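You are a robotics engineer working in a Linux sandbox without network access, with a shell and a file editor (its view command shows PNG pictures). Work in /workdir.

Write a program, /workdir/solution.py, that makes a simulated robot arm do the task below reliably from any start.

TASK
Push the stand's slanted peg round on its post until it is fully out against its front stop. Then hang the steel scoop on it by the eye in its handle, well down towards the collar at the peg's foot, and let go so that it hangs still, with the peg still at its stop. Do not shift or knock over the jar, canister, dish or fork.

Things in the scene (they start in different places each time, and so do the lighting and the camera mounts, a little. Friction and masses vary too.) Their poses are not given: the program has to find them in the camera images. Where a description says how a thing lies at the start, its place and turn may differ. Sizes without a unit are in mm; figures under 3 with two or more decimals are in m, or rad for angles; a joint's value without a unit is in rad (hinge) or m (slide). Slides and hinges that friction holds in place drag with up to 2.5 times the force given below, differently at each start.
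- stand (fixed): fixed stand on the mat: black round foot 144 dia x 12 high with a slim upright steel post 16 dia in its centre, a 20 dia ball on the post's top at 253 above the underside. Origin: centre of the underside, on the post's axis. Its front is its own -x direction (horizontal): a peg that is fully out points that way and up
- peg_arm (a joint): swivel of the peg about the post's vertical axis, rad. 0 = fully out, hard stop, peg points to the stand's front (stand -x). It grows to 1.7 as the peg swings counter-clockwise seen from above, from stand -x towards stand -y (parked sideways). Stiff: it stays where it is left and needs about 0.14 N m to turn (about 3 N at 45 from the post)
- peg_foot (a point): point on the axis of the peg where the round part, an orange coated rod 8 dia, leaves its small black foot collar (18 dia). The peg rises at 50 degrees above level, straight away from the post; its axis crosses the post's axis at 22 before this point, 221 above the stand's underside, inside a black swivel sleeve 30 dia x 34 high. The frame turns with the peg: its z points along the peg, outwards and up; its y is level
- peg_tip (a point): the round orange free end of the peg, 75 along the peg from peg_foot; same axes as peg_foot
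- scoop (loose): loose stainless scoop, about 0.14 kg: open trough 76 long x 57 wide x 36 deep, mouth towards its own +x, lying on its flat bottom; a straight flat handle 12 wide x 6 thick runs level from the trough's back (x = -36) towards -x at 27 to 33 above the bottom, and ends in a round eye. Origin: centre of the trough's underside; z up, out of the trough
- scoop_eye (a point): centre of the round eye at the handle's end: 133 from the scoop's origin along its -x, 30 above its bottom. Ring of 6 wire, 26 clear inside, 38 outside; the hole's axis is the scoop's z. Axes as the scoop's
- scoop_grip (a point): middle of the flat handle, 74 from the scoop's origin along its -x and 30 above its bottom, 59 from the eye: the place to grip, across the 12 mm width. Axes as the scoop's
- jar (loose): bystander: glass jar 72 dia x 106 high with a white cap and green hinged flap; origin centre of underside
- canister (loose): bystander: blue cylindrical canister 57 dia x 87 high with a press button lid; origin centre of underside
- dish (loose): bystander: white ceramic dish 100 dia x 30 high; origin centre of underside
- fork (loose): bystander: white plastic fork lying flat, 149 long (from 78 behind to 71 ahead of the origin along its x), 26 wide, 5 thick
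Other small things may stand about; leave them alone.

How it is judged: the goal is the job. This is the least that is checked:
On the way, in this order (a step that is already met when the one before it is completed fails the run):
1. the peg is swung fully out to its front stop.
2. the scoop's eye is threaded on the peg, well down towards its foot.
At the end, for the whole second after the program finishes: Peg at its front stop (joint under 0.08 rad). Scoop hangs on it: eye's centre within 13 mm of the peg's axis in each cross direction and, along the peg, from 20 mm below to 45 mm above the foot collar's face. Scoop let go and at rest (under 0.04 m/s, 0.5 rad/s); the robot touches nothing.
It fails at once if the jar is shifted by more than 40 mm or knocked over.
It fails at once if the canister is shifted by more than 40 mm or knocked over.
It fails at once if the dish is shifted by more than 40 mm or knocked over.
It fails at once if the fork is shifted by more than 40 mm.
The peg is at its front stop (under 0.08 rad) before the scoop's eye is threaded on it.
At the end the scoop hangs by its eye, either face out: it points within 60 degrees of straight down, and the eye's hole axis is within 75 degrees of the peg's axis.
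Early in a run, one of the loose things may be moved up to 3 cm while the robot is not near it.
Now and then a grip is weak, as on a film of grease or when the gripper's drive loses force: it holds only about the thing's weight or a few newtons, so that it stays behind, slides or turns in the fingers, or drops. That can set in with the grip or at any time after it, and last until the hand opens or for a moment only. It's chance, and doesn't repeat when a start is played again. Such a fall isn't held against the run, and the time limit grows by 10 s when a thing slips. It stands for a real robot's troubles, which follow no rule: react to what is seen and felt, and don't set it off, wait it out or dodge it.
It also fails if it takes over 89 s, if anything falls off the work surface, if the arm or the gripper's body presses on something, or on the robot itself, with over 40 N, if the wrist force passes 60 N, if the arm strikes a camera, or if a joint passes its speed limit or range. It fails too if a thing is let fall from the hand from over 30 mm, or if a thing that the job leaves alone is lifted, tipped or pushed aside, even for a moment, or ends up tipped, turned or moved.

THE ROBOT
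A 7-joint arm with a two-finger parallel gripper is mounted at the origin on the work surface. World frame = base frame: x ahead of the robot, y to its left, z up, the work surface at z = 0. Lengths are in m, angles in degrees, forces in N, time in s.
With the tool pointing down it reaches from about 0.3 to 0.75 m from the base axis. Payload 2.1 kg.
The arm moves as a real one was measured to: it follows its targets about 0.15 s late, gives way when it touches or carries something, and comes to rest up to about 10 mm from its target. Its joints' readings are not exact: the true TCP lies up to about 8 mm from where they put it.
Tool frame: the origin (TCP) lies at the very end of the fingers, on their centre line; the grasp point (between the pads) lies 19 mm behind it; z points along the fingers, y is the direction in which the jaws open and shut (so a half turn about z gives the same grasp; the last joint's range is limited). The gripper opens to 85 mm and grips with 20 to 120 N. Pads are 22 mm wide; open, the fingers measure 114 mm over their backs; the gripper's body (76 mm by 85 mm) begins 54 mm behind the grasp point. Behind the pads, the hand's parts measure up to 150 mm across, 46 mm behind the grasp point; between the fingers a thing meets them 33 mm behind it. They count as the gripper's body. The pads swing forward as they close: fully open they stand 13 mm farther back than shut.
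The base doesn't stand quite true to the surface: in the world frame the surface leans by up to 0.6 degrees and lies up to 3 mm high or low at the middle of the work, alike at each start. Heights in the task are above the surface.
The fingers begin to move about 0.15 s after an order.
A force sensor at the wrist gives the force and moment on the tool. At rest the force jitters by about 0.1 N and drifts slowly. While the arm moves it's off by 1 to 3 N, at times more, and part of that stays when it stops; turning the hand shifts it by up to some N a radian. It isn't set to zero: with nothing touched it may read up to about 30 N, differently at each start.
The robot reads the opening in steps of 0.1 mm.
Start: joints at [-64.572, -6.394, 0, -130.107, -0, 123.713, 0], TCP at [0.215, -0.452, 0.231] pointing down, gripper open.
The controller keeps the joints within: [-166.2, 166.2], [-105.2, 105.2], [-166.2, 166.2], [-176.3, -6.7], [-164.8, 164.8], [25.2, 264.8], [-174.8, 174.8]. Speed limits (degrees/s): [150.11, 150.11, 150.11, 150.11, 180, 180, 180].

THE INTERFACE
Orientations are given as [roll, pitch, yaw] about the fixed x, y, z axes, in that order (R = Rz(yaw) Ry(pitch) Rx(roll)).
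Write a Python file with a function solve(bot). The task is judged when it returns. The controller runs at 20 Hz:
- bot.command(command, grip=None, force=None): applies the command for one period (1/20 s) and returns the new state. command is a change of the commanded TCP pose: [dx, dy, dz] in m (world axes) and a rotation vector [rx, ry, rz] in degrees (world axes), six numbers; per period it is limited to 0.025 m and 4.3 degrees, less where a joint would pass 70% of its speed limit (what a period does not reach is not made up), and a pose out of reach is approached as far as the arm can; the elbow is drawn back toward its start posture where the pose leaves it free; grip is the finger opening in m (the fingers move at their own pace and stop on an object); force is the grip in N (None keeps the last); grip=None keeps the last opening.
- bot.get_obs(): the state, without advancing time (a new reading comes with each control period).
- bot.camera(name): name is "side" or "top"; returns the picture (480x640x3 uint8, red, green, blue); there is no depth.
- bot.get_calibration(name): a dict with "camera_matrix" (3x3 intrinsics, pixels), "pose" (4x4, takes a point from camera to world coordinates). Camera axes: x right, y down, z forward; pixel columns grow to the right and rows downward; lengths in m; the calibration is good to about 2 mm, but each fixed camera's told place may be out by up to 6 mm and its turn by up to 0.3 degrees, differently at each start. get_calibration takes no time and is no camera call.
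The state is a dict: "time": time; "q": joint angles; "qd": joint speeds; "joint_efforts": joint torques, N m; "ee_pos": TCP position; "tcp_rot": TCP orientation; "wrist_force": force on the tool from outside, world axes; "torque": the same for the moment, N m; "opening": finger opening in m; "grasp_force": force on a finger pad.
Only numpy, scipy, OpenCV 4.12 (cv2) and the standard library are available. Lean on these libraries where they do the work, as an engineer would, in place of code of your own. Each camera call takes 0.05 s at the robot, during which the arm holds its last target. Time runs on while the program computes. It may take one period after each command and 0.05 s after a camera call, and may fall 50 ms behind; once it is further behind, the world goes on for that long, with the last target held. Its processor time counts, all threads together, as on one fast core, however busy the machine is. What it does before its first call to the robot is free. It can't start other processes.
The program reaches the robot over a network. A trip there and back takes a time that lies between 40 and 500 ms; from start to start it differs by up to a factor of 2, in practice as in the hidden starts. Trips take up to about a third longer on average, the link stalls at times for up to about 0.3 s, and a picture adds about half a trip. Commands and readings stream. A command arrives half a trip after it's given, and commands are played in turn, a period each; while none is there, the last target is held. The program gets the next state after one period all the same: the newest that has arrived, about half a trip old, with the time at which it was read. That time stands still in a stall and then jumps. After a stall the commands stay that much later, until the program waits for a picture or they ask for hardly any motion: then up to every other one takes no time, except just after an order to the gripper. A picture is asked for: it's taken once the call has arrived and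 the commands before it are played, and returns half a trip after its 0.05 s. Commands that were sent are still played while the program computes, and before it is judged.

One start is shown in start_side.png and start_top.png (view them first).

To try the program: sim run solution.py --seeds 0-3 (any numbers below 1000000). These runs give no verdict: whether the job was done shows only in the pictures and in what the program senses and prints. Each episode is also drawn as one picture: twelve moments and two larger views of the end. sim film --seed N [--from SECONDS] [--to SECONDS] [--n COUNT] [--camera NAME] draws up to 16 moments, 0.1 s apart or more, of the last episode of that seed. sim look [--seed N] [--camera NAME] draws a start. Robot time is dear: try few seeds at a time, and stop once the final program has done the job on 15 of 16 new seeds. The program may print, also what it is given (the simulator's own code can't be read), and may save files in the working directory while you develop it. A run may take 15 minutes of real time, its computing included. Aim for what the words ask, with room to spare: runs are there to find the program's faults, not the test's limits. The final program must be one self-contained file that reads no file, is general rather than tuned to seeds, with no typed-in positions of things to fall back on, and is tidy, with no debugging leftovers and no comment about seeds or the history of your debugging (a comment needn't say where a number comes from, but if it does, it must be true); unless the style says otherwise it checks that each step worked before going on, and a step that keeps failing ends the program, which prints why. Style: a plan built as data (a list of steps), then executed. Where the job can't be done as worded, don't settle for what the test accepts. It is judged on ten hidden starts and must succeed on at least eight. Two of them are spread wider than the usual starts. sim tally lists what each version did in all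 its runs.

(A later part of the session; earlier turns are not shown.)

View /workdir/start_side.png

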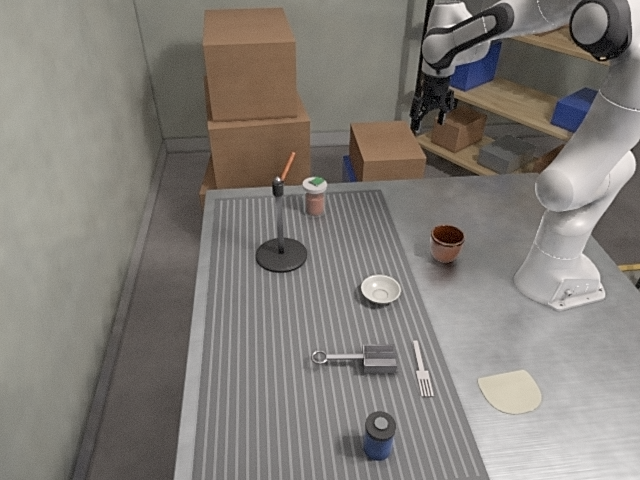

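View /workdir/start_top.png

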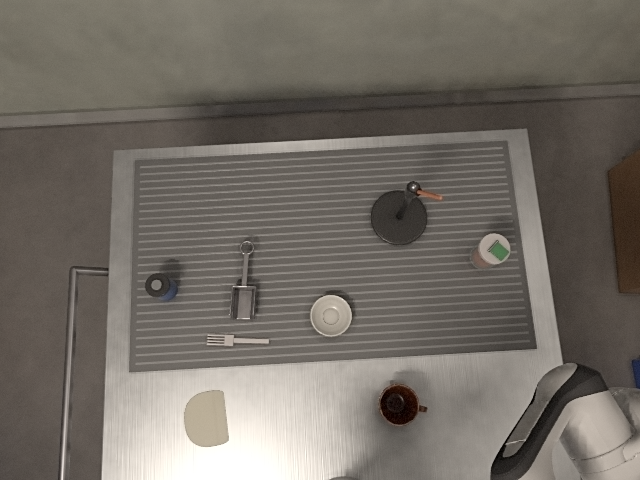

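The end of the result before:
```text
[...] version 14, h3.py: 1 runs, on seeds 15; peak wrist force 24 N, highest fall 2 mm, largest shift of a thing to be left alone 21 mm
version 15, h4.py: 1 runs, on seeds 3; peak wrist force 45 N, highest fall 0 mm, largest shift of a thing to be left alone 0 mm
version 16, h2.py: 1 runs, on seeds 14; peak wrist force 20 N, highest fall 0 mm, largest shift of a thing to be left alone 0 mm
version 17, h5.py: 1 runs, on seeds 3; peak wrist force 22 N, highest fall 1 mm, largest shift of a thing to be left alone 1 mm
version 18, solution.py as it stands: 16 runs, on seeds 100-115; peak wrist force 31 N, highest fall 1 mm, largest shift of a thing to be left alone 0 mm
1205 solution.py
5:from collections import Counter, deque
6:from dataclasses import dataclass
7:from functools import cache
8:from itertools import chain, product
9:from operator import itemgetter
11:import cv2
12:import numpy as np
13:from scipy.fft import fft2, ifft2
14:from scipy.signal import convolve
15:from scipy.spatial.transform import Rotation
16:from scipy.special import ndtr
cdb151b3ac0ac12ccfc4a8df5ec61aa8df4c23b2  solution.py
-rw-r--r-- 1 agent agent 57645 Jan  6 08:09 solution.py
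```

```bash
cd /workdir && sim tally | head -5; cat h3.py | tail -50; ls -t | head -60; sim film --seed 15 --n 16 --camera top; sim tally --help 2>&1 | head
```

```bash
cd /workdir && grep -n "^def \|^class \|^    def " solution.py; sed -n '/^PLAN/,$p' solution.py
```

```text
versions 1-6: 27 runs
version 7, h2.py: 2 runs, on seeds 5,7; peak wrist force 24 N, highest fall 52 mm, largest shift of a thing to be left alone 0 mm
version 8, h3.py: 2 runs, on seeds 8,10; peak wrist force 26 N, highest fall 299 mm, largest shift of a thing to be left alone 26 mm
version 9, h1.py: 1 runs, on seeds 7; peak wrist force 22 N, highest fall 34 mm, largest shift of a thing to be left alone 0 mm
version 10, h2.py: 2 runs, on seeds 11-12; peak wrist force 26 N, highest fall 3 mm, largest shift of a thing to be left alone 0 mm

import pickle,time
class Log:
    def __init__(s,bot): s.b=bot; s.rows=[]; s.pics=[]; s.tag=''; s.tracks=[]; s.job=None
    def __getattr__(s,n): return getattr(s.b,n)
    def command(s,c,**k):
        if HOOK: k=HOOK(s,k)
        o=s.b.command(c,**k); s.rows.append((s.tag,np.array(c),k,o)); return o
    def camera(s,n):
        im=s.b.camera(n); s.pics.append((s.tag,n,im,len(s.rows))); return im
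HOOK=None
_solve=solve; _track=track_scoop; LOG=None
def track_scoop(edges,expected,pivot,turns,spread):
    r=_track(edges,expected,pivot,turns,spread); j=LOG.job
    LOG.tracks.append(dict(tag=LOG.tag,pic=len(LOG.pics)-2,exp=(expected.p,expected.R),pivot=pivot,turns=turns,spread=spread,res=(r[0].p,r[0].R),bg=[v.grey for v in j.backgrounds],shifts=[np.zeros(2),j.side_shift],q=j.arm.q,st=(j.stand.base,j.stand.azimuth),tcp=(j.arm.pose.p,j.arm.pose.R)))
    print('     track',LOG.tag,'d',((r[0].p-expected.p)@expected.R*1e3).round(1),'turn %.1f'%np.degrees(r[1]),np.round(r[2],2),'peg',np.round(np.array(j.stand.peg_coordinates(r[0].p))*1e3,1)); return r
_sm=scoop_motion
def scoop_motion(*a):
    r=_sm(*a); print('     motion %.2f'%r); return r
def _wrap(st):
    f=st.action
    def g(job):
        LOG.tag=st.name; LOG.job=job; f(job); x=''
        if st.name in('find stand','check peg'): x='%s az %.1f felt %s sh %s'%(job.stand.base[:2].round(3),np.degrees(job.stand.azimuth)%360,job.felt_stop and round(np.degrees(job.felt_stop)%360),np.round(job.side_shift,1).tolist())
        if st.name=='find scoop': x='%s %s lean %.0f'%(job.scoop.p.round(3),Rotation.from_matrix(job.scoop.R).as_euler('ZYX',degrees=True).round(),np.degrees(np.arcsin(job.grasp.R[0,2])))
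        if st.name=='carry scoop': x='%s q %s'%([Rotation.from_matrix(p.R).as_euler('ZYX',degrees=True)[1:].round().tolist() for p in (job.stations[0]@job.held,job.stations[-1]@job.held)],job.arm.state['q'].round())
        if st.name=='seat eye': x=np.round(np.array(job.stand.peg_coordinates(job.arm.point(job.held.p)))*1e3,1)
        if len(x) or st.name in('check result','aim eye'): print('  %.1f'%job.arm.state['time'],st.name,x)
    st.action=g
for _s in PLAN:_wrap(_s)
def solve(bot):
    global LOG
    LOG=bot=Log(bot)
    try: _solve(bot)
    finally:
        fn='/workdir/data/r_%d.pkl'%(time.time()*1000); print(fn); j=bot.job
        pickle.dump(dict(rows=bot.rows,pics=bot.pics,tracks=bot.tracks,st=(j.stand.base,j.stand.azimuth),shifts=[np.zeros(2),j.side_shift],cal={k:bot.get_calibration(k) for k in('top','side')}),open(fn,'wb'))
_st={s.name:s for s in PLAN}; _lift=_st['lift scoop'].action; _c=[0]; FLIP=False
def lift(job):
    _c[0]+=1
    if _c[0]==1:
        a=job.arm; print('   INJECT lay on side'); a.move(a.target.shifted(.07*UP)); a.move(a.target.turned(job.scoop.R[:,0]*rad(80)*np.sign(job.scoop.p[1]-job.stand.base[1]),a.target.p),turn_rate=rad(35)); a.rest(); a.grip(.03); a.wait(.7); a.grip(0); a.wait(.6)
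        a.move(a.target.shifted(.1*UP)); a.move(overhead(job.picked_at,.25),turn_rate=rad(35)); job.require_held()
    _lift(job)
_st['lift scoop'].action=lift
_right=_st['right scoop'].action
def right(job):
    if FLIP: job.scoop=Pose(job.scoop.p-.026*job.scoop.R[:,2],job.scoop.R@rot('X',np.pi)); print('   INJECT overturn')
    _right(job)
_st['right scoop'].action=right
__pycache__
e2.png
e1.png
ends.py
pics
dev.py
solution.py
show.py
t12.py
p.png
o4
o2
data
h5.py
h2.py
t5.py
mock.py
o3
o1
h4.py
h3.py
h1.py
ev.py
m.png
t11.py
t10.py
t3.py
t9.py
ed.py
fall.py
mkhook.sh
p2.png
t6.py
build.sh
src
t8.py
t7.py
t1.py
lib.py
t4.py
plot.py
x1.py
z.png
t2.py
a1.py
m_side.png
m_top.png
mont.py
grab.py
start_side.png
start_top.png
picture: /workdir/pics/part_2_15.png
usage: sim tally [-h] [program]

positional arguments:
  program

options:
  -h, --help  show this help message and exit
```

```text
46:class StepFailed(Exception):
49:    def __init__(self, reason, resume=None):
54:def rot(axes, *angles):
59:def turn_between(start, end):
64:def unit(v):
68:def limited(v, length):
72:def azimuth_of(v):
76:def wrap(angle):
80:def heading(azimuth):
85:def peg_axis(azimuth):
90:class Stand:
95:    def axis(self):
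98:    def on_peg(self, distance):
101:    def peg_coordinates(self, point):
108:class Pose:
112:    def __matmul__(self, other):
115:    def inverse(self):
118:    def shifted(self, offset):
121:    def at_height(self, z):
124:    def stepped(self, step):
128:    def turned(self, rotvec, pivot):
135:def sample(image, uv):
142:def gradient(image, blur):
148:class Outline:
156:    def join(*parts):
161:    def line(start, end, weight=1.0):
168:    def ring(offset, weight):
175:class View:
178:    def __init__(self, image, calibration, shift):
189:    def project(self, points):
193:    def pixels_per_metre(self, points):
196:    def contour(self, outline, positions, rotations):
206:    def plan(self, image, height, cell):
213:def climb(score, start, steps, rounds, reach=2):
229:def span(limit, step):
233:def grid_of(*ranges):
237:def strongest_peaks(response, count, spacing):
243:def peg_match(view, bases, azimuths):
261:def find_peg(top, base):
263:    def score(trials):
270:def find_stand(top):
288:    def score(trials):      # a shadow beside the foot misleads, so the peg has its say too
296:def register(parked_views, parked_azimuth, views, stand):
324:def scoop_outline():
344:class Edges:
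347:    def __init__(self, view, background, spheres=()):
354:    def strength(self, uv, normals):
361:    def match(self, positions, rotations):
366:    def match_nearby(self, scoop, offsets):
375:def bare_mat(view):
387:def scoop_sightings(top, background, roll, count):
412:def find_scoop(top, side, ways):
419:    def place(sighting, roll, height):
430:    def refine(scoop):
450:def track_scoop(edges, expected, pivot, turns, spread):
465:    def poses(trials):
474:def scoop_motion(before, after, scoop):
511:def joint_frames(q):
518:def body_spheres(q):
523:def follow(tcp, q, posture):
533:def yaw_of(tcp):
537:def twist_of(tcp):
542:def joints_for(tcp, posture):
554:def legs(start, goal):
563:def never():
567:class Arm:
570:    def __init__(self, bot):
578:    def pose(self):
583:    def q(self):
587:    def force(self):
591:    def send(self, target, **gripper):
597:    def wait(self, seconds):
601:    def grip(self, opening, force=None):
604:    def rest(self):
615:    def arrive(self):
626:    def point(self, local):
631:    def touch(self, limit):
636:    def move(self, *goals, speed=0.3, turn_rate=rad(70), until=never):
656:    def steer(self, velocity, point, R, turn_rate):
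661:    def settle(self, goal, point=ORIGIN, tolerance=0.002, until=never):
672:    def glide(self, goal, direction, speed, point=ORIGIN, until=never):
707:def pointing_down(position, yaw):
717:def overhead(tcp, height=SAFE_HEIGHT):
721:def stand_clearance(stand, tcp, posture):
736:def peg_clearance(tcp, stand):
743:def face_of(grasp):
748:def plan_hang(stand, grasp, posture, budget=np.inf):
756:    def station(distance, pitch, roll):
772:def plan_grasp(stand, scoop, posture):
807:class Job:
810:    def __init__(self, bot):
829:    def look(self):
835:    def edges(self, views):
839:    def require_peg_at_stop(self, top, resume):
844:    def lost(self):
847:    def require_held(self, resume=None):
852:    def track_in_hand(self, views):
857:    def see_in_hand(self, views):
869:    def eye_on_peg(self):
875:    def stand_back(self, far=False):
890:    def come_down_to(self, goal):
895:    def slide_to(self, station):
900:    def plan_stations(self):
910:    def find_the_stand(self):
915:    def push_peg(self):
957:    def find_the_peg(self):
964:    def check_peg(self):
977:    def find_the_scoop(self):
983:    def grip_scoop(self):
1003:    def lift_scoop(self):
1013:    def short_of_tip(self):
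1017:    def carry_scoop(self):
1025:    def aim_eye(self):
1040:    def thread_eye(self):
1055:    def seat_eye(self):
1067:    def let_go(self):
1075:    def check_result(self):
1100:    def back_off(self):
1110:    def put_back(self):
1129:    def right_scoop(self):
1143:    def survey(self, far=False):
1148:    def survey_widely(self):
1156:class Step:
1190:def solve(bot):
PLAN = [
    Step("find stand", Job.find_the_stand, then="push peg", otherwise="find stand"),
    Step("push peg", Job.push_peg, then="check peg", otherwise="find peg"),
    Step("check peg", Job.check_peg, then="find scoop", otherwise="find peg"),
    Step("find scoop", Job.find_the_scoop, then="grip scoop", otherwise="survey widely", tries=4),
    Step("grip scoop", Job.grip_scoop, then="lift scoop", otherwise="put back", tries=4),
    Step("lift scoop", Job.lift_scoop, then="carry scoop", otherwise="put back", tries=4),
    Step("carry scoop", Job.carry_scoop, then="aim eye", otherwise="put back"),
    Step("aim eye", Job.aim_eye, then="thread eye", otherwise="put back"),
    Step("thread eye", Job.thread_eye, then="seat eye", otherwise="back off"),
    Step("seat eye", Job.seat_eye, then="let go", otherwise="back off"),
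    Step("let go", Job.let_go, then="check result", otherwise="let go"),
    Step("check result", Job.check_result, then=None, otherwise="survey"),
    # Reached only after a failure.
    Step("find peg", Job.find_the_peg, then="push peg", otherwise="find peg"),
    Step("back off", Job.back_off, then="aim eye", otherwise="let go"),
    Step("put back", Job.put_back, then="survey", otherwise="put back"),
    Step("right scoop", Job.right_scoop, then="survey", otherwise="survey", tries=2),
    Step("survey", Job.survey, then="find scoop", otherwise="find peg"),
    Step("survey widely", Job.survey_widely, then="find scoop", otherwise="find peg"),
    Step("find peg again", Job.find_the_peg, then="push peg again", otherwise="find peg again"),
    Step("push peg again", Job.push_peg, then="check peg again", otherwise="find peg again"),
    Step("check peg again", Job.check_peg, then=None, otherwise="find peg again"),
]


def solve(bot):
    job, steps, failures = Job(bot), {step.name: step for step in PLAN}, Counter()
    name = PLAN[0].name
    while name is not None:
        step = steps[name]
        try:
            step.action(job)
            name = step.then
        except StepFailed as failure:
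            failures[step.name] += 1
            print(f"{job.arm.state['time']:.1f} s, {step.name}: {failure}")
            if failures[step.name] >= step.tries:
                print(f"Giving up: the step '{step.name}' keeps failing.")
                return
            name = failure.resume or step.otherwise
    print("Done: the scoop hangs on the peg, and the peg is at its stop.")
```

View /workdir/pics/part_2_15.png

```bash
cd /workdir && sim film --seed 8 --n 16 --camera top; sim film --seed 10 --n 16 --camera top; for f in o1 o2 o3 o4; do echo == $f; cut -c1-200 $f | grep -v track | tail -30; done; sed -n 700,805p solution.py; sed -n 870,900p solution.py; sed -n 975,1002p solution.py; sed -n 1108,1152p solution.py
```

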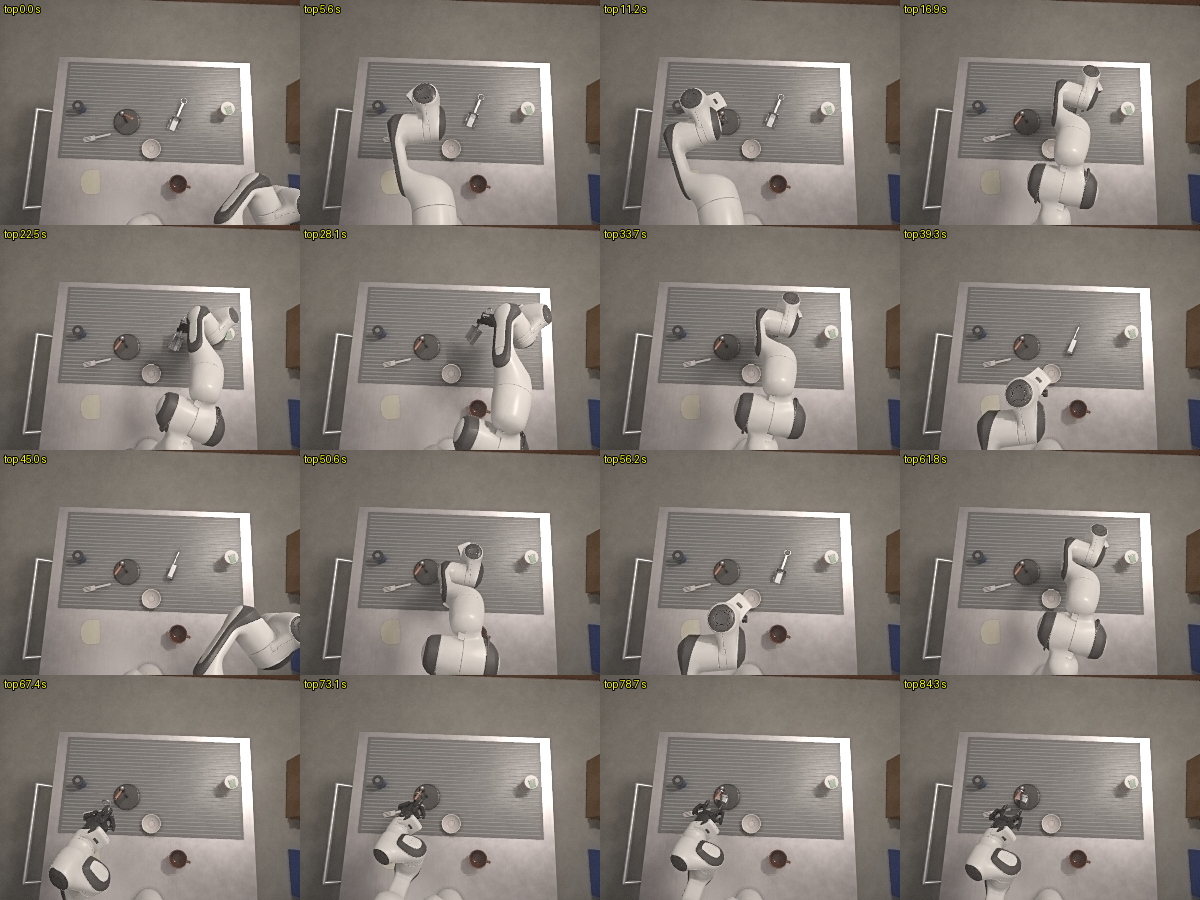

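```text
picture: /workdir/pics/part_3_8.png
picture: /workdir/pics/part_4_10.png
== o1
seed 12: ran (59.68 s, 1.4 s of it while the program computed)
  peaks (forces smoothed over 0.04 s; joint_speed as a share of its limit): {'wrist_N': 24.38, 'joint_speed': 0.38}
  printed:
      0.3 find stand [ 0.558 -0.208] az 217.5 felt None sh [0.0, 0.0]
      12.2 check peg [ 0.559 -0.21 ] az 166.4 felt 182 sh [-1.7, -2.1]
      12.2 find scoop [0.594 0.193 0.03 ] [149.   0.   0.] lean 12
       INJECT lift scoop
    20.9 s, lift scoop: the scoop has turned in the fingers
      29.8 find scoop [0.587 0.194 0.03 ] [148.   0.   0.] lean 12
      42.4 carry scoop [[60.0, 0.0], [60.0, 0.0]] q [  -6.  -32.  -26. -169.  -24.  183.    5.]
      45.2 aim eye 
      51.9 seat eye [25.1  6.4]
         motion 0.02
         motion 0.02
         motion 0.02
      58.3 check result 
    Done: the scoop hangs on the peg, and the peg is at its stop.
    /workdir/data/r_1799221351847.pkl
seed 12 drawn, picture: /workdir/pics/film_36_12.png
1 run
== o2
seed 14: ran (68.73 s, 1.57 s of it while the program computed)
  peaks (forces smoothed over 0.04 s; joint_speed as a share of its limit): {'wrist_N': 20.24, 'joint_speed': 0.39}
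  printed:
      0.3 find stand [ 0.538 -0.112] az 268.5 felt None sh [0.0, 0.0]
      13.3 check peg [ 0.54  -0.113] az 193.9 felt 209 sh [-2.2, -2.7]
      13.3 find scoop [0.664 0.273 0.03 ] [-154.    0.    0.] lean 12
       INJECT carry scoop
      26.8 carry scoop [[60.0, -0.0], [60.0, -0.0]] q [  15.  -44.  -45. -170.   13.  171.  -58.]
    27.1 s, aim eye: the scoop can't be hung as it sits in the fingers
      39.3 find scoop [0.653 0.277 0.03 ] [-154.    0.    0.] lean 12
      52.6 carry scoop [[60.0, -0.0], [60.0, -0.0]] q [  15.  -44.  -46. -170.   13.  172.  -57.]
      54.7 aim eye 
      61.1 seat eye [24.2  7.7]
         motion 0.01
         motion 0.02
         motion 0.02
      67.3 check result 
    Done: the scoop hangs on the peg, and the peg is at its stop.
    /workdir/data/r_1799222590107.pkl
seed 14 drawn, picture: /workdir/pics/film_40_14.png
1 run
== o3
seed 15: ran (84.31 s, 2.65 s of it while the program computed)
  peaks (forces smoothed over 0.04 s; joint_speed as a share of its limit): {'wrist_N': 23.49, 'joint_speed': 0.48}
  printed:
      0.3 find stand [0.536 0.138] az 237.3 felt None sh [0.0, 0.0]
      13.8 check peg [0.536 0.139] az 161.7 felt 169 sh [2.3, -1.9]
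      13.8 find scoop [ 0.677 -0.149  0.03 ] [158.   0.   0.] lean 12
       INJECT lay on side
    30.8 s, lift scoop: the scoop has turned in the fingers
    39.8 s, find scoop: no scoop is to be seen lying on the surface (match 0.56)
    43.7 s, find scoop: the scoop lies on its side
      55.5 find scoop [ 0.649 -0.185  0.03 ] [162.   0.   0.] lean 12
      67.8 carry scoop [[60.0, 0.0], [60.0, 0.0]] q [  -9.  -42.   45. -163.  -20.  158.   69.]
      70.4 aim eye 
      76.8 seat eye [26.   8.7]
         motion 0.01
         motion 0.02
         motion 0.01
      82.9 check result 
    Done: the scoop hangs on the peg, and the peg is at its stop.
    /workdir/data/r_1799221717727.pkl
seed 15 drawn, picture: /workdir/pics/film_38_15.png
1 run
== o4
seed 3: stopped at 89.00 s: out of time (89.0 s, 2.33 s of it while the program computed)
  peaks (forces smoothed over 0.04 s; joint_speed as a share of its limit): {'wrist_N': 22.24, 'joint_speed': 0.4}
  printed:
      0.3 find stand [ 0.518 -0.104] az 266.3 felt None sh [0.0, 0.0]
      13.9 check peg [ 0.519 -0.105] az 182.9 felt 187 sh [1.8, -2.1]
      13.9 find scoop [ 0.683 -0.016  0.03 ] [158.   0.   0.] lean 12
       INJECT lay on side
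    43.4 s, lift scoop: the scoop has turned in the fingers
    53.5 s, survey: the arm did not get where it was sent
      63.6 check peg [ 0.519 -0.105] az 183.2 felt 186 sh [1.7, -2.0]
    63.6 s, find scoop: no scoop is to be seen lying on the surface (match 0.36)
    66.9 s, find scoop: the scoop lies on its side
       INJECT overturn
      78.3 find scoop [0.586 0.109 0.03 ] [-131.    0.    0.] lean 12
    /workdir/data/r_1799222872487.pkl
seed 3 drawn, picture: /workdir/pics/film_41_3.png
1 run
# Pitches of the scoop (entry, release) and its roll, best first. A steep scoop has little way
# to swing when let go; near the robot's base only a flatter or rolled one can be reached.
HANGS = sorted((abs(60 - release) + 0.25 * (release - entry) + 0.5 * abs(roll), rad(entry), rad(release), rad(roll))
               for release in range(45, 71, 5) for entry in range(min(release, 60), 24, -10)
               for roll in (0, 12, -12, 24, -24))


def pointing_down(position, yaw):
    """A TCP pose with the fingers down, or slanted outwards where that is needed to reach so far."""
    slants = rad(np.arange(40, -1, -5))
    (side, length, _), shoulder = LINKS[-1], LINKS[0][1]
    stretch = np.hypot(np.hypot(*position[:2]) - length * np.sin(slants) - side * np.cos(slants),
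                       position[2] - shoulder + length * np.cos(slants) - side * np.sin(slants))
    slant = np.interp(WRIST_REACH, stretch, slants)
    return Pose(position, rot("ZX", yaw, np.pi)).turned(slant * heading(azimuth_of(position) - np.pi / 2), position)


def overhead(tcp, height=SAFE_HEIGHT):
    return pointing_down(tcp.at_height(height).p, yaw_of(tcp))


def stand_clearance(stand, tcp, posture):
    """Least gap between the arm and the stand as the TCP rises from a pose;
    -inf if the arm can't make that motion."""
    spheres = []
    for pose in (tcp, tcp.shifted(0.5 * LIFT * UP), tcp.shifted(LIFT * UP), overhead(tcp, 0.22)):
        q = joints_for(pose, posture)
        if q is None:
            return -np.inf
        spheres.extend(body_spheres(q))
    spheres = np.array(spheres)
    points = np.vstack([np.linspace(stand.base, stand.base + 0.24 * UP, 13),
                        np.linspace(stand.on_peg(PEG_FOOT), stand.on_peg(PEG_TIP), 4)])
    return (np.linalg.norm(spheres[:, None, :3] - points, axis=-1) - spheres[:, 3:]).min() - 0.012


def peg_clearance(tcp, stand):
    """Gap between the gripper's body, taken as a box, and the peg."""
    points = (np.linspace(stand.on_peg(PEG_FOOT), stand.on_peg(PEG_TIP), 8) - tcp.p) @ tcp.R
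    outside = np.column_stack([np.abs(points[:, :2]) - [0.038, 0.06], points[:, 2] + 0.065])
    return np.linalg.norm(np.maximum(outside, 0), axis=1).min() - PEG_RADIUS


def face_of(grasp):
    """The roll that turns the face of the scoop on which the hand is upwards and outwards."""
    return 0.0 if grasp.R[2, 2] < 0 else np.pi


def plan_hang(stand, grasp, posture, budget=np.inf):
    """The cheapest workable poses of the scoop along the peg, as (cost, poses), or None.

    `grasp` is the TCP's pose in the scoop's frame.
    """
    bias = STOP_SIDE_BIAS * heading(stand.azimuth - np.pi / 2)

    @cache
    def station(distance, pitch, roll):
        scoop = Pose(stand.on_peg(distance) + bias, rot("ZYX", stand.azimuth, pitch, roll + face_of(grasp)))
        tcp = scoop @ grasp
        # Tilting the hand can add a quarter turn to the last joint, so it needs that much in hand.
        clear = abs(twist_of(tcp)) < rad(75) and peg_clearance(tcp, stand) > 0.009
        return scoop if clear and joints_for(tcp, posture) is not None else None

    for cost, entry, release, roll in HANGS:
        if cost >= budget:
            break
        keys = [(distance, round(entry + share * (release - entry), 4), roll) for distance, share in STATIONS]
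        if all(station(*key) is not None for key in reversed(keys)):
            return cost, [station(*key) for key in keys]
    return None


def plan_grasp(stand, scoop, posture):
    """The TCP's pose in the scoop's frame for a grip that can be both taken and hung up."""
    lying = Pose(GRIP_PLACE, scoop.R.T @ rot("Z", azimuth_of(scoop.R[:, 0])))
    best_cost, best = np.inf, None
    # Leaning the hand over the eye saves as much tilt at the peg. A small twist is taken up by
    # the scoop as the jaws shut, and may keep the last joint in range.
    for twist, lean in product((0, 180, 14, -14), (12, 20, 0, -10, -20)):
        cost = 0.4 * abs(lean - 12) + 20 * (abs(twist) == 14)
        if cost >= best_cost:
            continue
        grasp = lying @ Pose(ORIGIN, rot("YZ", np.pi - rad(lean), rad(twist))) @ Pose(GRIP_DEPTH * UP, np.eye(3))
        gap = stand_clearance(stand, scoop @ grasp, posture)
        if gap < 0.005:
            continue
        cost += 1000 * max(0.0, 0.025 - gap)
        hang = plan_hang(stand, grasp, posture, best_cost - cost)
        if hang is not None:
            best_cost, best = cost + hang[0], grasp
    if best is None:
        raise StepFailed("the arm can't both grip the scoop where it lies and hang it up")
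    return best


# ---------------------------------------------------------------- steps

OPEN, GRIP_FORCE = 0.056, 60.0
PUSH_RADIUS, PUSH_HEIGHT = 0.047, 0.261     # of the pushing pad's end, from the post's axis and the surface
STOP_FORCE = 17.0               # about twice the most that the swivel's friction can give
OFF_STOP = 0.04                 # the peg counts as moved off its stop beyond this
ON_PEG = 0.013                  # an eye seen this near the peg's axis is round it
SLIP_TURNS = rad(np.arange(-12, 61, 6))     # turns in the fingers that are looked for
STILL = 0.4                     # pixels of motion between two looks
SEEN = 0.2                      # summed match of both views above which the scoop counts as seen

        """The eye's distance along the peg and from its axis."""
        return self.stand.peg_coordinates(self.arm.point(self.held.p))

    # -- moving about

    def stand_back(self, far=False):
        """Take the empty hand out of the cameras' way."""
        arm = self.arm
        arm.grip(OPEN, GRIP_FORCE)
        if arm.target.R[2, 2] > -np.cos(rad(30)):       # righting a tilted hand spins the wrist
            arm.move(overhead(arm.target, CARRY_HEIGHT), turn_rate=rad(30))
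        if far:
            route = [pointing_down(0.4 * heading(rad(-30)) + SAFE_HEIGHT * UP, 0.0), overhead(arm.home)]
        else:
            route = [pointing_down(0.31 * heading(azimuth_of(self.stand.base)) + SAFE_HEIGHT * UP, 0.0)]
        if arm.target.p[2] < SAFE_HEIGHT - 0.001:
            route.insert(0, overhead(arm.target, SAFE_HEIGHT + 0.02))
        arm.move(*route)
        arm.arrive()

    def come_down_to(self, goal):
        self.arm.move(overhead(goal), goal.shifted(0.05 * UP), goal.shifted(0.01 * UP))
        self.arm.arrive()
        self.arm.settle(goal, tolerance=0.004)

    def slide_to(self, station):
        """Run the eye down the peg; returns True if it was stopped on the way."""
        touch = self.arm.touch(5.0)
        return self.arm.glide(station, -self.stand.axis, 0.025, self.held.p, lambda: touch() or self.lost())

    def plan_stations(self):
    # -- steps with the scoop

    def find_the_scoop(self):
        self.scoop = find_scoop(*self.backgrounds, RESTING if self.tumbled else RESTING[:1])
        if abs(self.scoop.R[2, 2]) < 0.5:
            raise StepFailed("the scoop lies on its side", "right scoop")
        self.grasp = plan_grasp(self.stand, self.scoop, self.arm.posture)

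    def grip_scoop(self):
        arm = self.arm
        goal = self.scoop @ self.grasp
        above = goal.at_height(max(goal.p[2], 0.015) + 0.04)
        self.come_down_to(above)
        # The handle of an overturned scoop lies so low that the fingertips feel for the surface.
        if arm.glide(goal, -UP, 0.04 if goal.p[2] > 0.008 else 0.025, until=arm.touch(6.0)):
            if arm.pose.p[2] > max(goal.p[2], 0.0) + 0.013:
                raise StepFailed("the fingers met something above the handle")
            goal = arm.pose.shifted(0.004 * UP)
            arm.settle(goal)
            self.grasp = self.scoop.inverse() @ goal
        arm.grip(0.0, GRIP_FORCE)
        arm.wait(0.8)
        if not 0.003 < arm.state["opening"] < 0.016:
            raise StepFailed("the fingers did not shut on the handle")
        if arm.state["grasp_force"] < 0.5 * GRIP_FORCE:
            raise StepFailed("the grip is weak")
        self.picked_at, self.held, self.seen, self.turn = goal, self.grasp.inverse(), False, 0.0

        arm.rest()

    def put_back(self):
        """Lay the scoop down where it was picked up, rolling it level on its lip if it has turned."""
        arm = self.arm
        if self.picked_at is not None and not self.lost():
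            lip = Pose(np.array([TROUGH_LIP, 0, TROUGH_FLOOR]), np.eye(3))
            arc = [self.picked_at.shifted(self.scoop.R @ (lip.p - lip.turned([0, turn, 0], GRIP_PLACE).p))
                   for turn in np.linspace(self.turn, 0, 4)]
            if arm.target.p[2] > self.picked_at.p[2] + LIFT + 0.02:
                arm.move(arm.target.at_height(CARRY_HEIGHT), overhead(self.picked_at, CARRY_HEIGHT),
                         arc[0].at_height(DANGLE_HEIGHT), speed=0.27, turn_rate=rad(45), until=self.lost)
                arm.rest()
            touch = arm.touch(22.0)
            arm.move(*arc, arc[-1].shifted(-0.008 * UP), speed=0.07, until=lambda: touch() or self.lost())
            arm.rest()
        self.tumbled |= self.lost()
        arm.grip(OPEN)
        arm.wait(0.5)
        self.picked_at = None

    def right_scoop(self):
        """Tip a scoop that lies on its side onto its bottom, by a push on its upper rim."""
        arm, opening = self.arm, self.scoop.R[:, 2]
        rim = self.scoop.p + self.scoop.R @ [(TROUGH_BACK + WALL_END) / 2, 0, TROUGH_RIM]
        yaw = wrap(2 * azimuth_of(opening)) / 2
        start, end = (pointing_down(rim + way * opening, yaw).at_height(0.041) for way in (0.035, -0.03))
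        if min(stand_clearance(self.stand, pose, arm.posture) for pose in (start, end)) < 0.005:
            raise StepFailed("the scoop lies where the arm can't tip it over")
        arm.grip(0.0, GRIP_FORCE)
        self.come_down_to(start.shifted(0.02 * UP))
        if arm.glide(start, -UP, 0.04, until=arm.touch(6.0)) or arm.glide(end, -opening, 0.05, until=arm.touch(8.0)):
            raise StepFailed("the fingers met something firm beside the scoop")
        arm.move(arm.target.shifted(0.06 * UP))

    def survey(self, far=False):
        self.stand_back(far)
        self.backgrounds = self.look()
        self.require_peg_at_stop(self.backgrounds[0], None)

    def survey_widely(self):
        self.tumbled = True
        self.survey(far=True)
```

```bash
cd /workdir && sim film --seed 15 --from 20 --to 35 --n 16 --camera side
```

View /workdir/pics/part_3_8.png

View /workdir/pics/part_4_10.png

```text
picture: /workdir/pics/part_5_15.png
```

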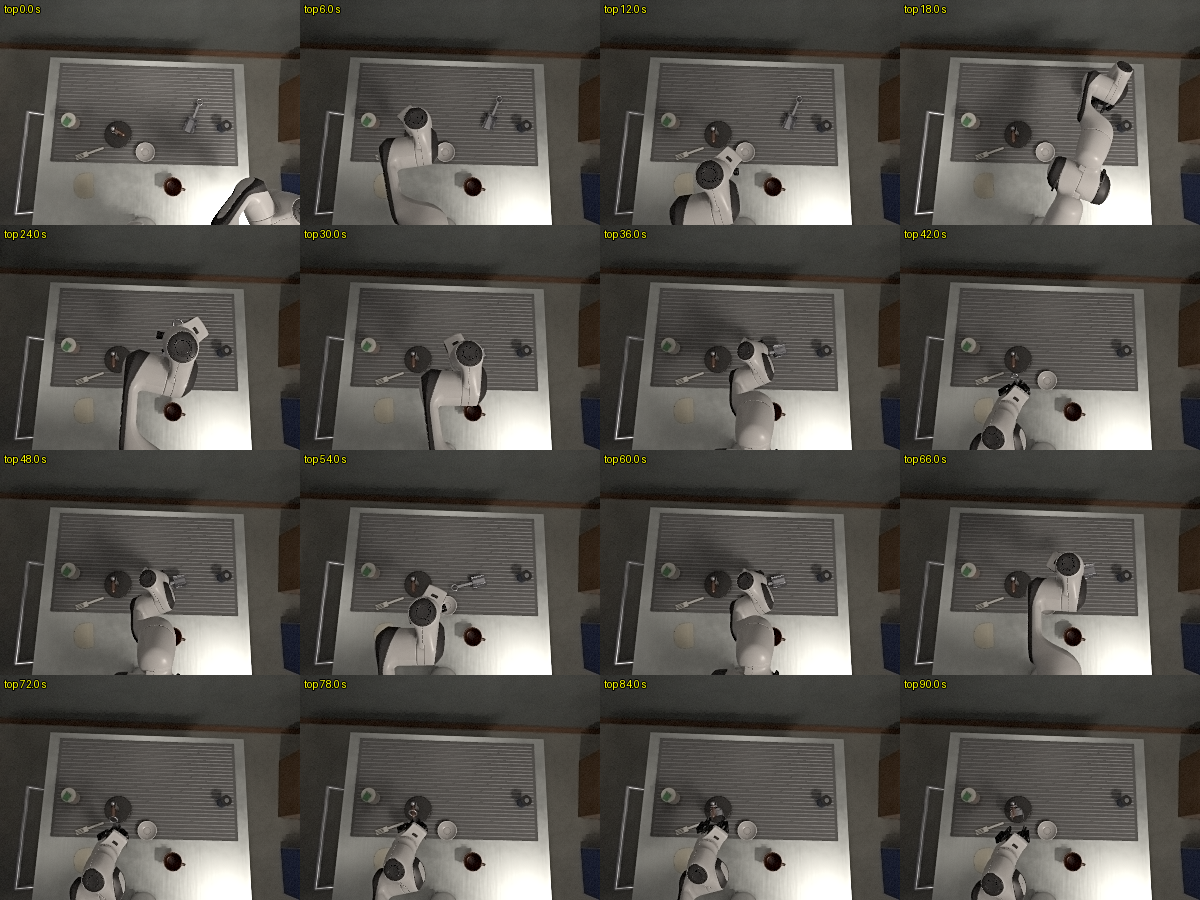

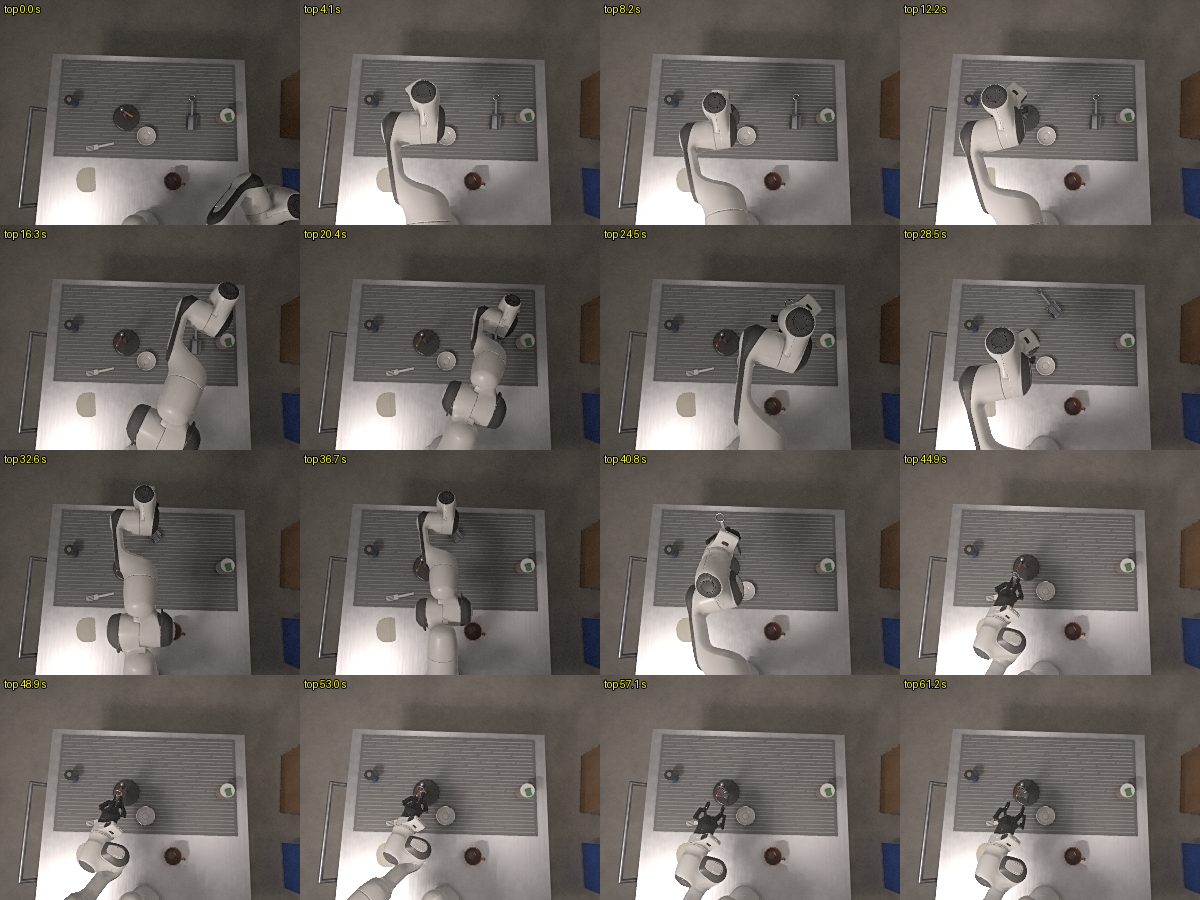

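View /workdir/pics/part_5_15.png

```bash
cd /workdir && sim film --seed 8 --from 23.5 --to 38.5 --n 16 --camera side; sim film --seed 8 --from 23.5 --to 38.5 --n 16 --camera top
```

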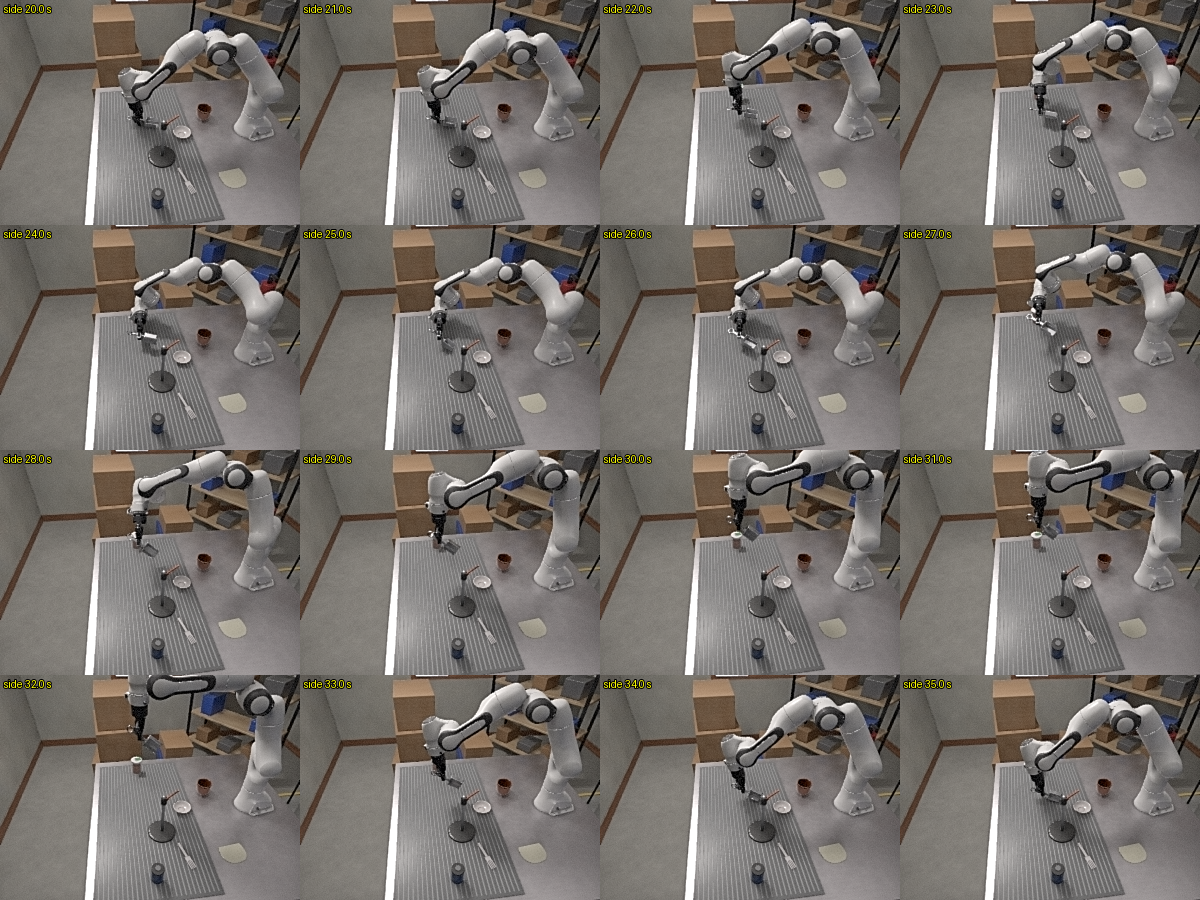

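```text
picture: /workdir/pics/part_6_8.png
picture: /workdir/pics/part_7_8.png
```

View /workdir/pics/part_6_8.png

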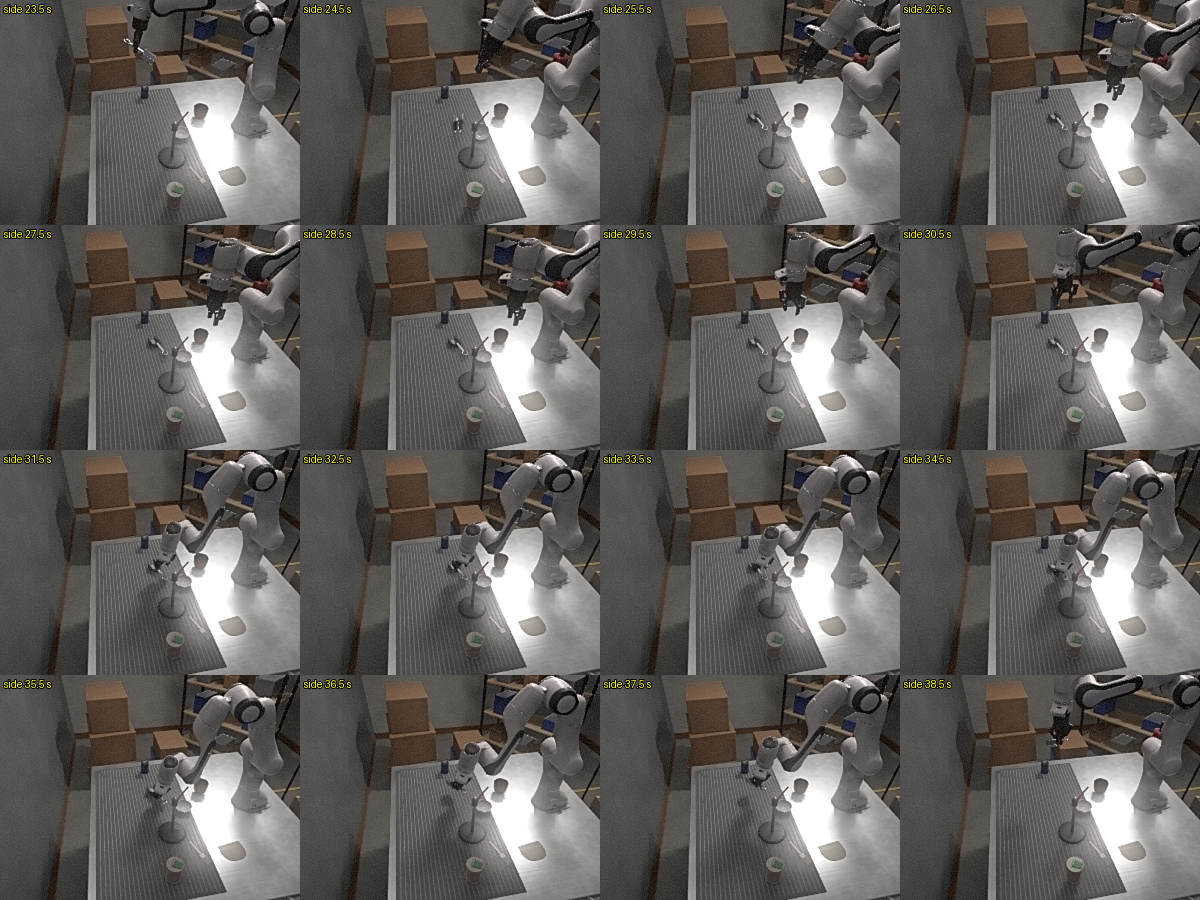

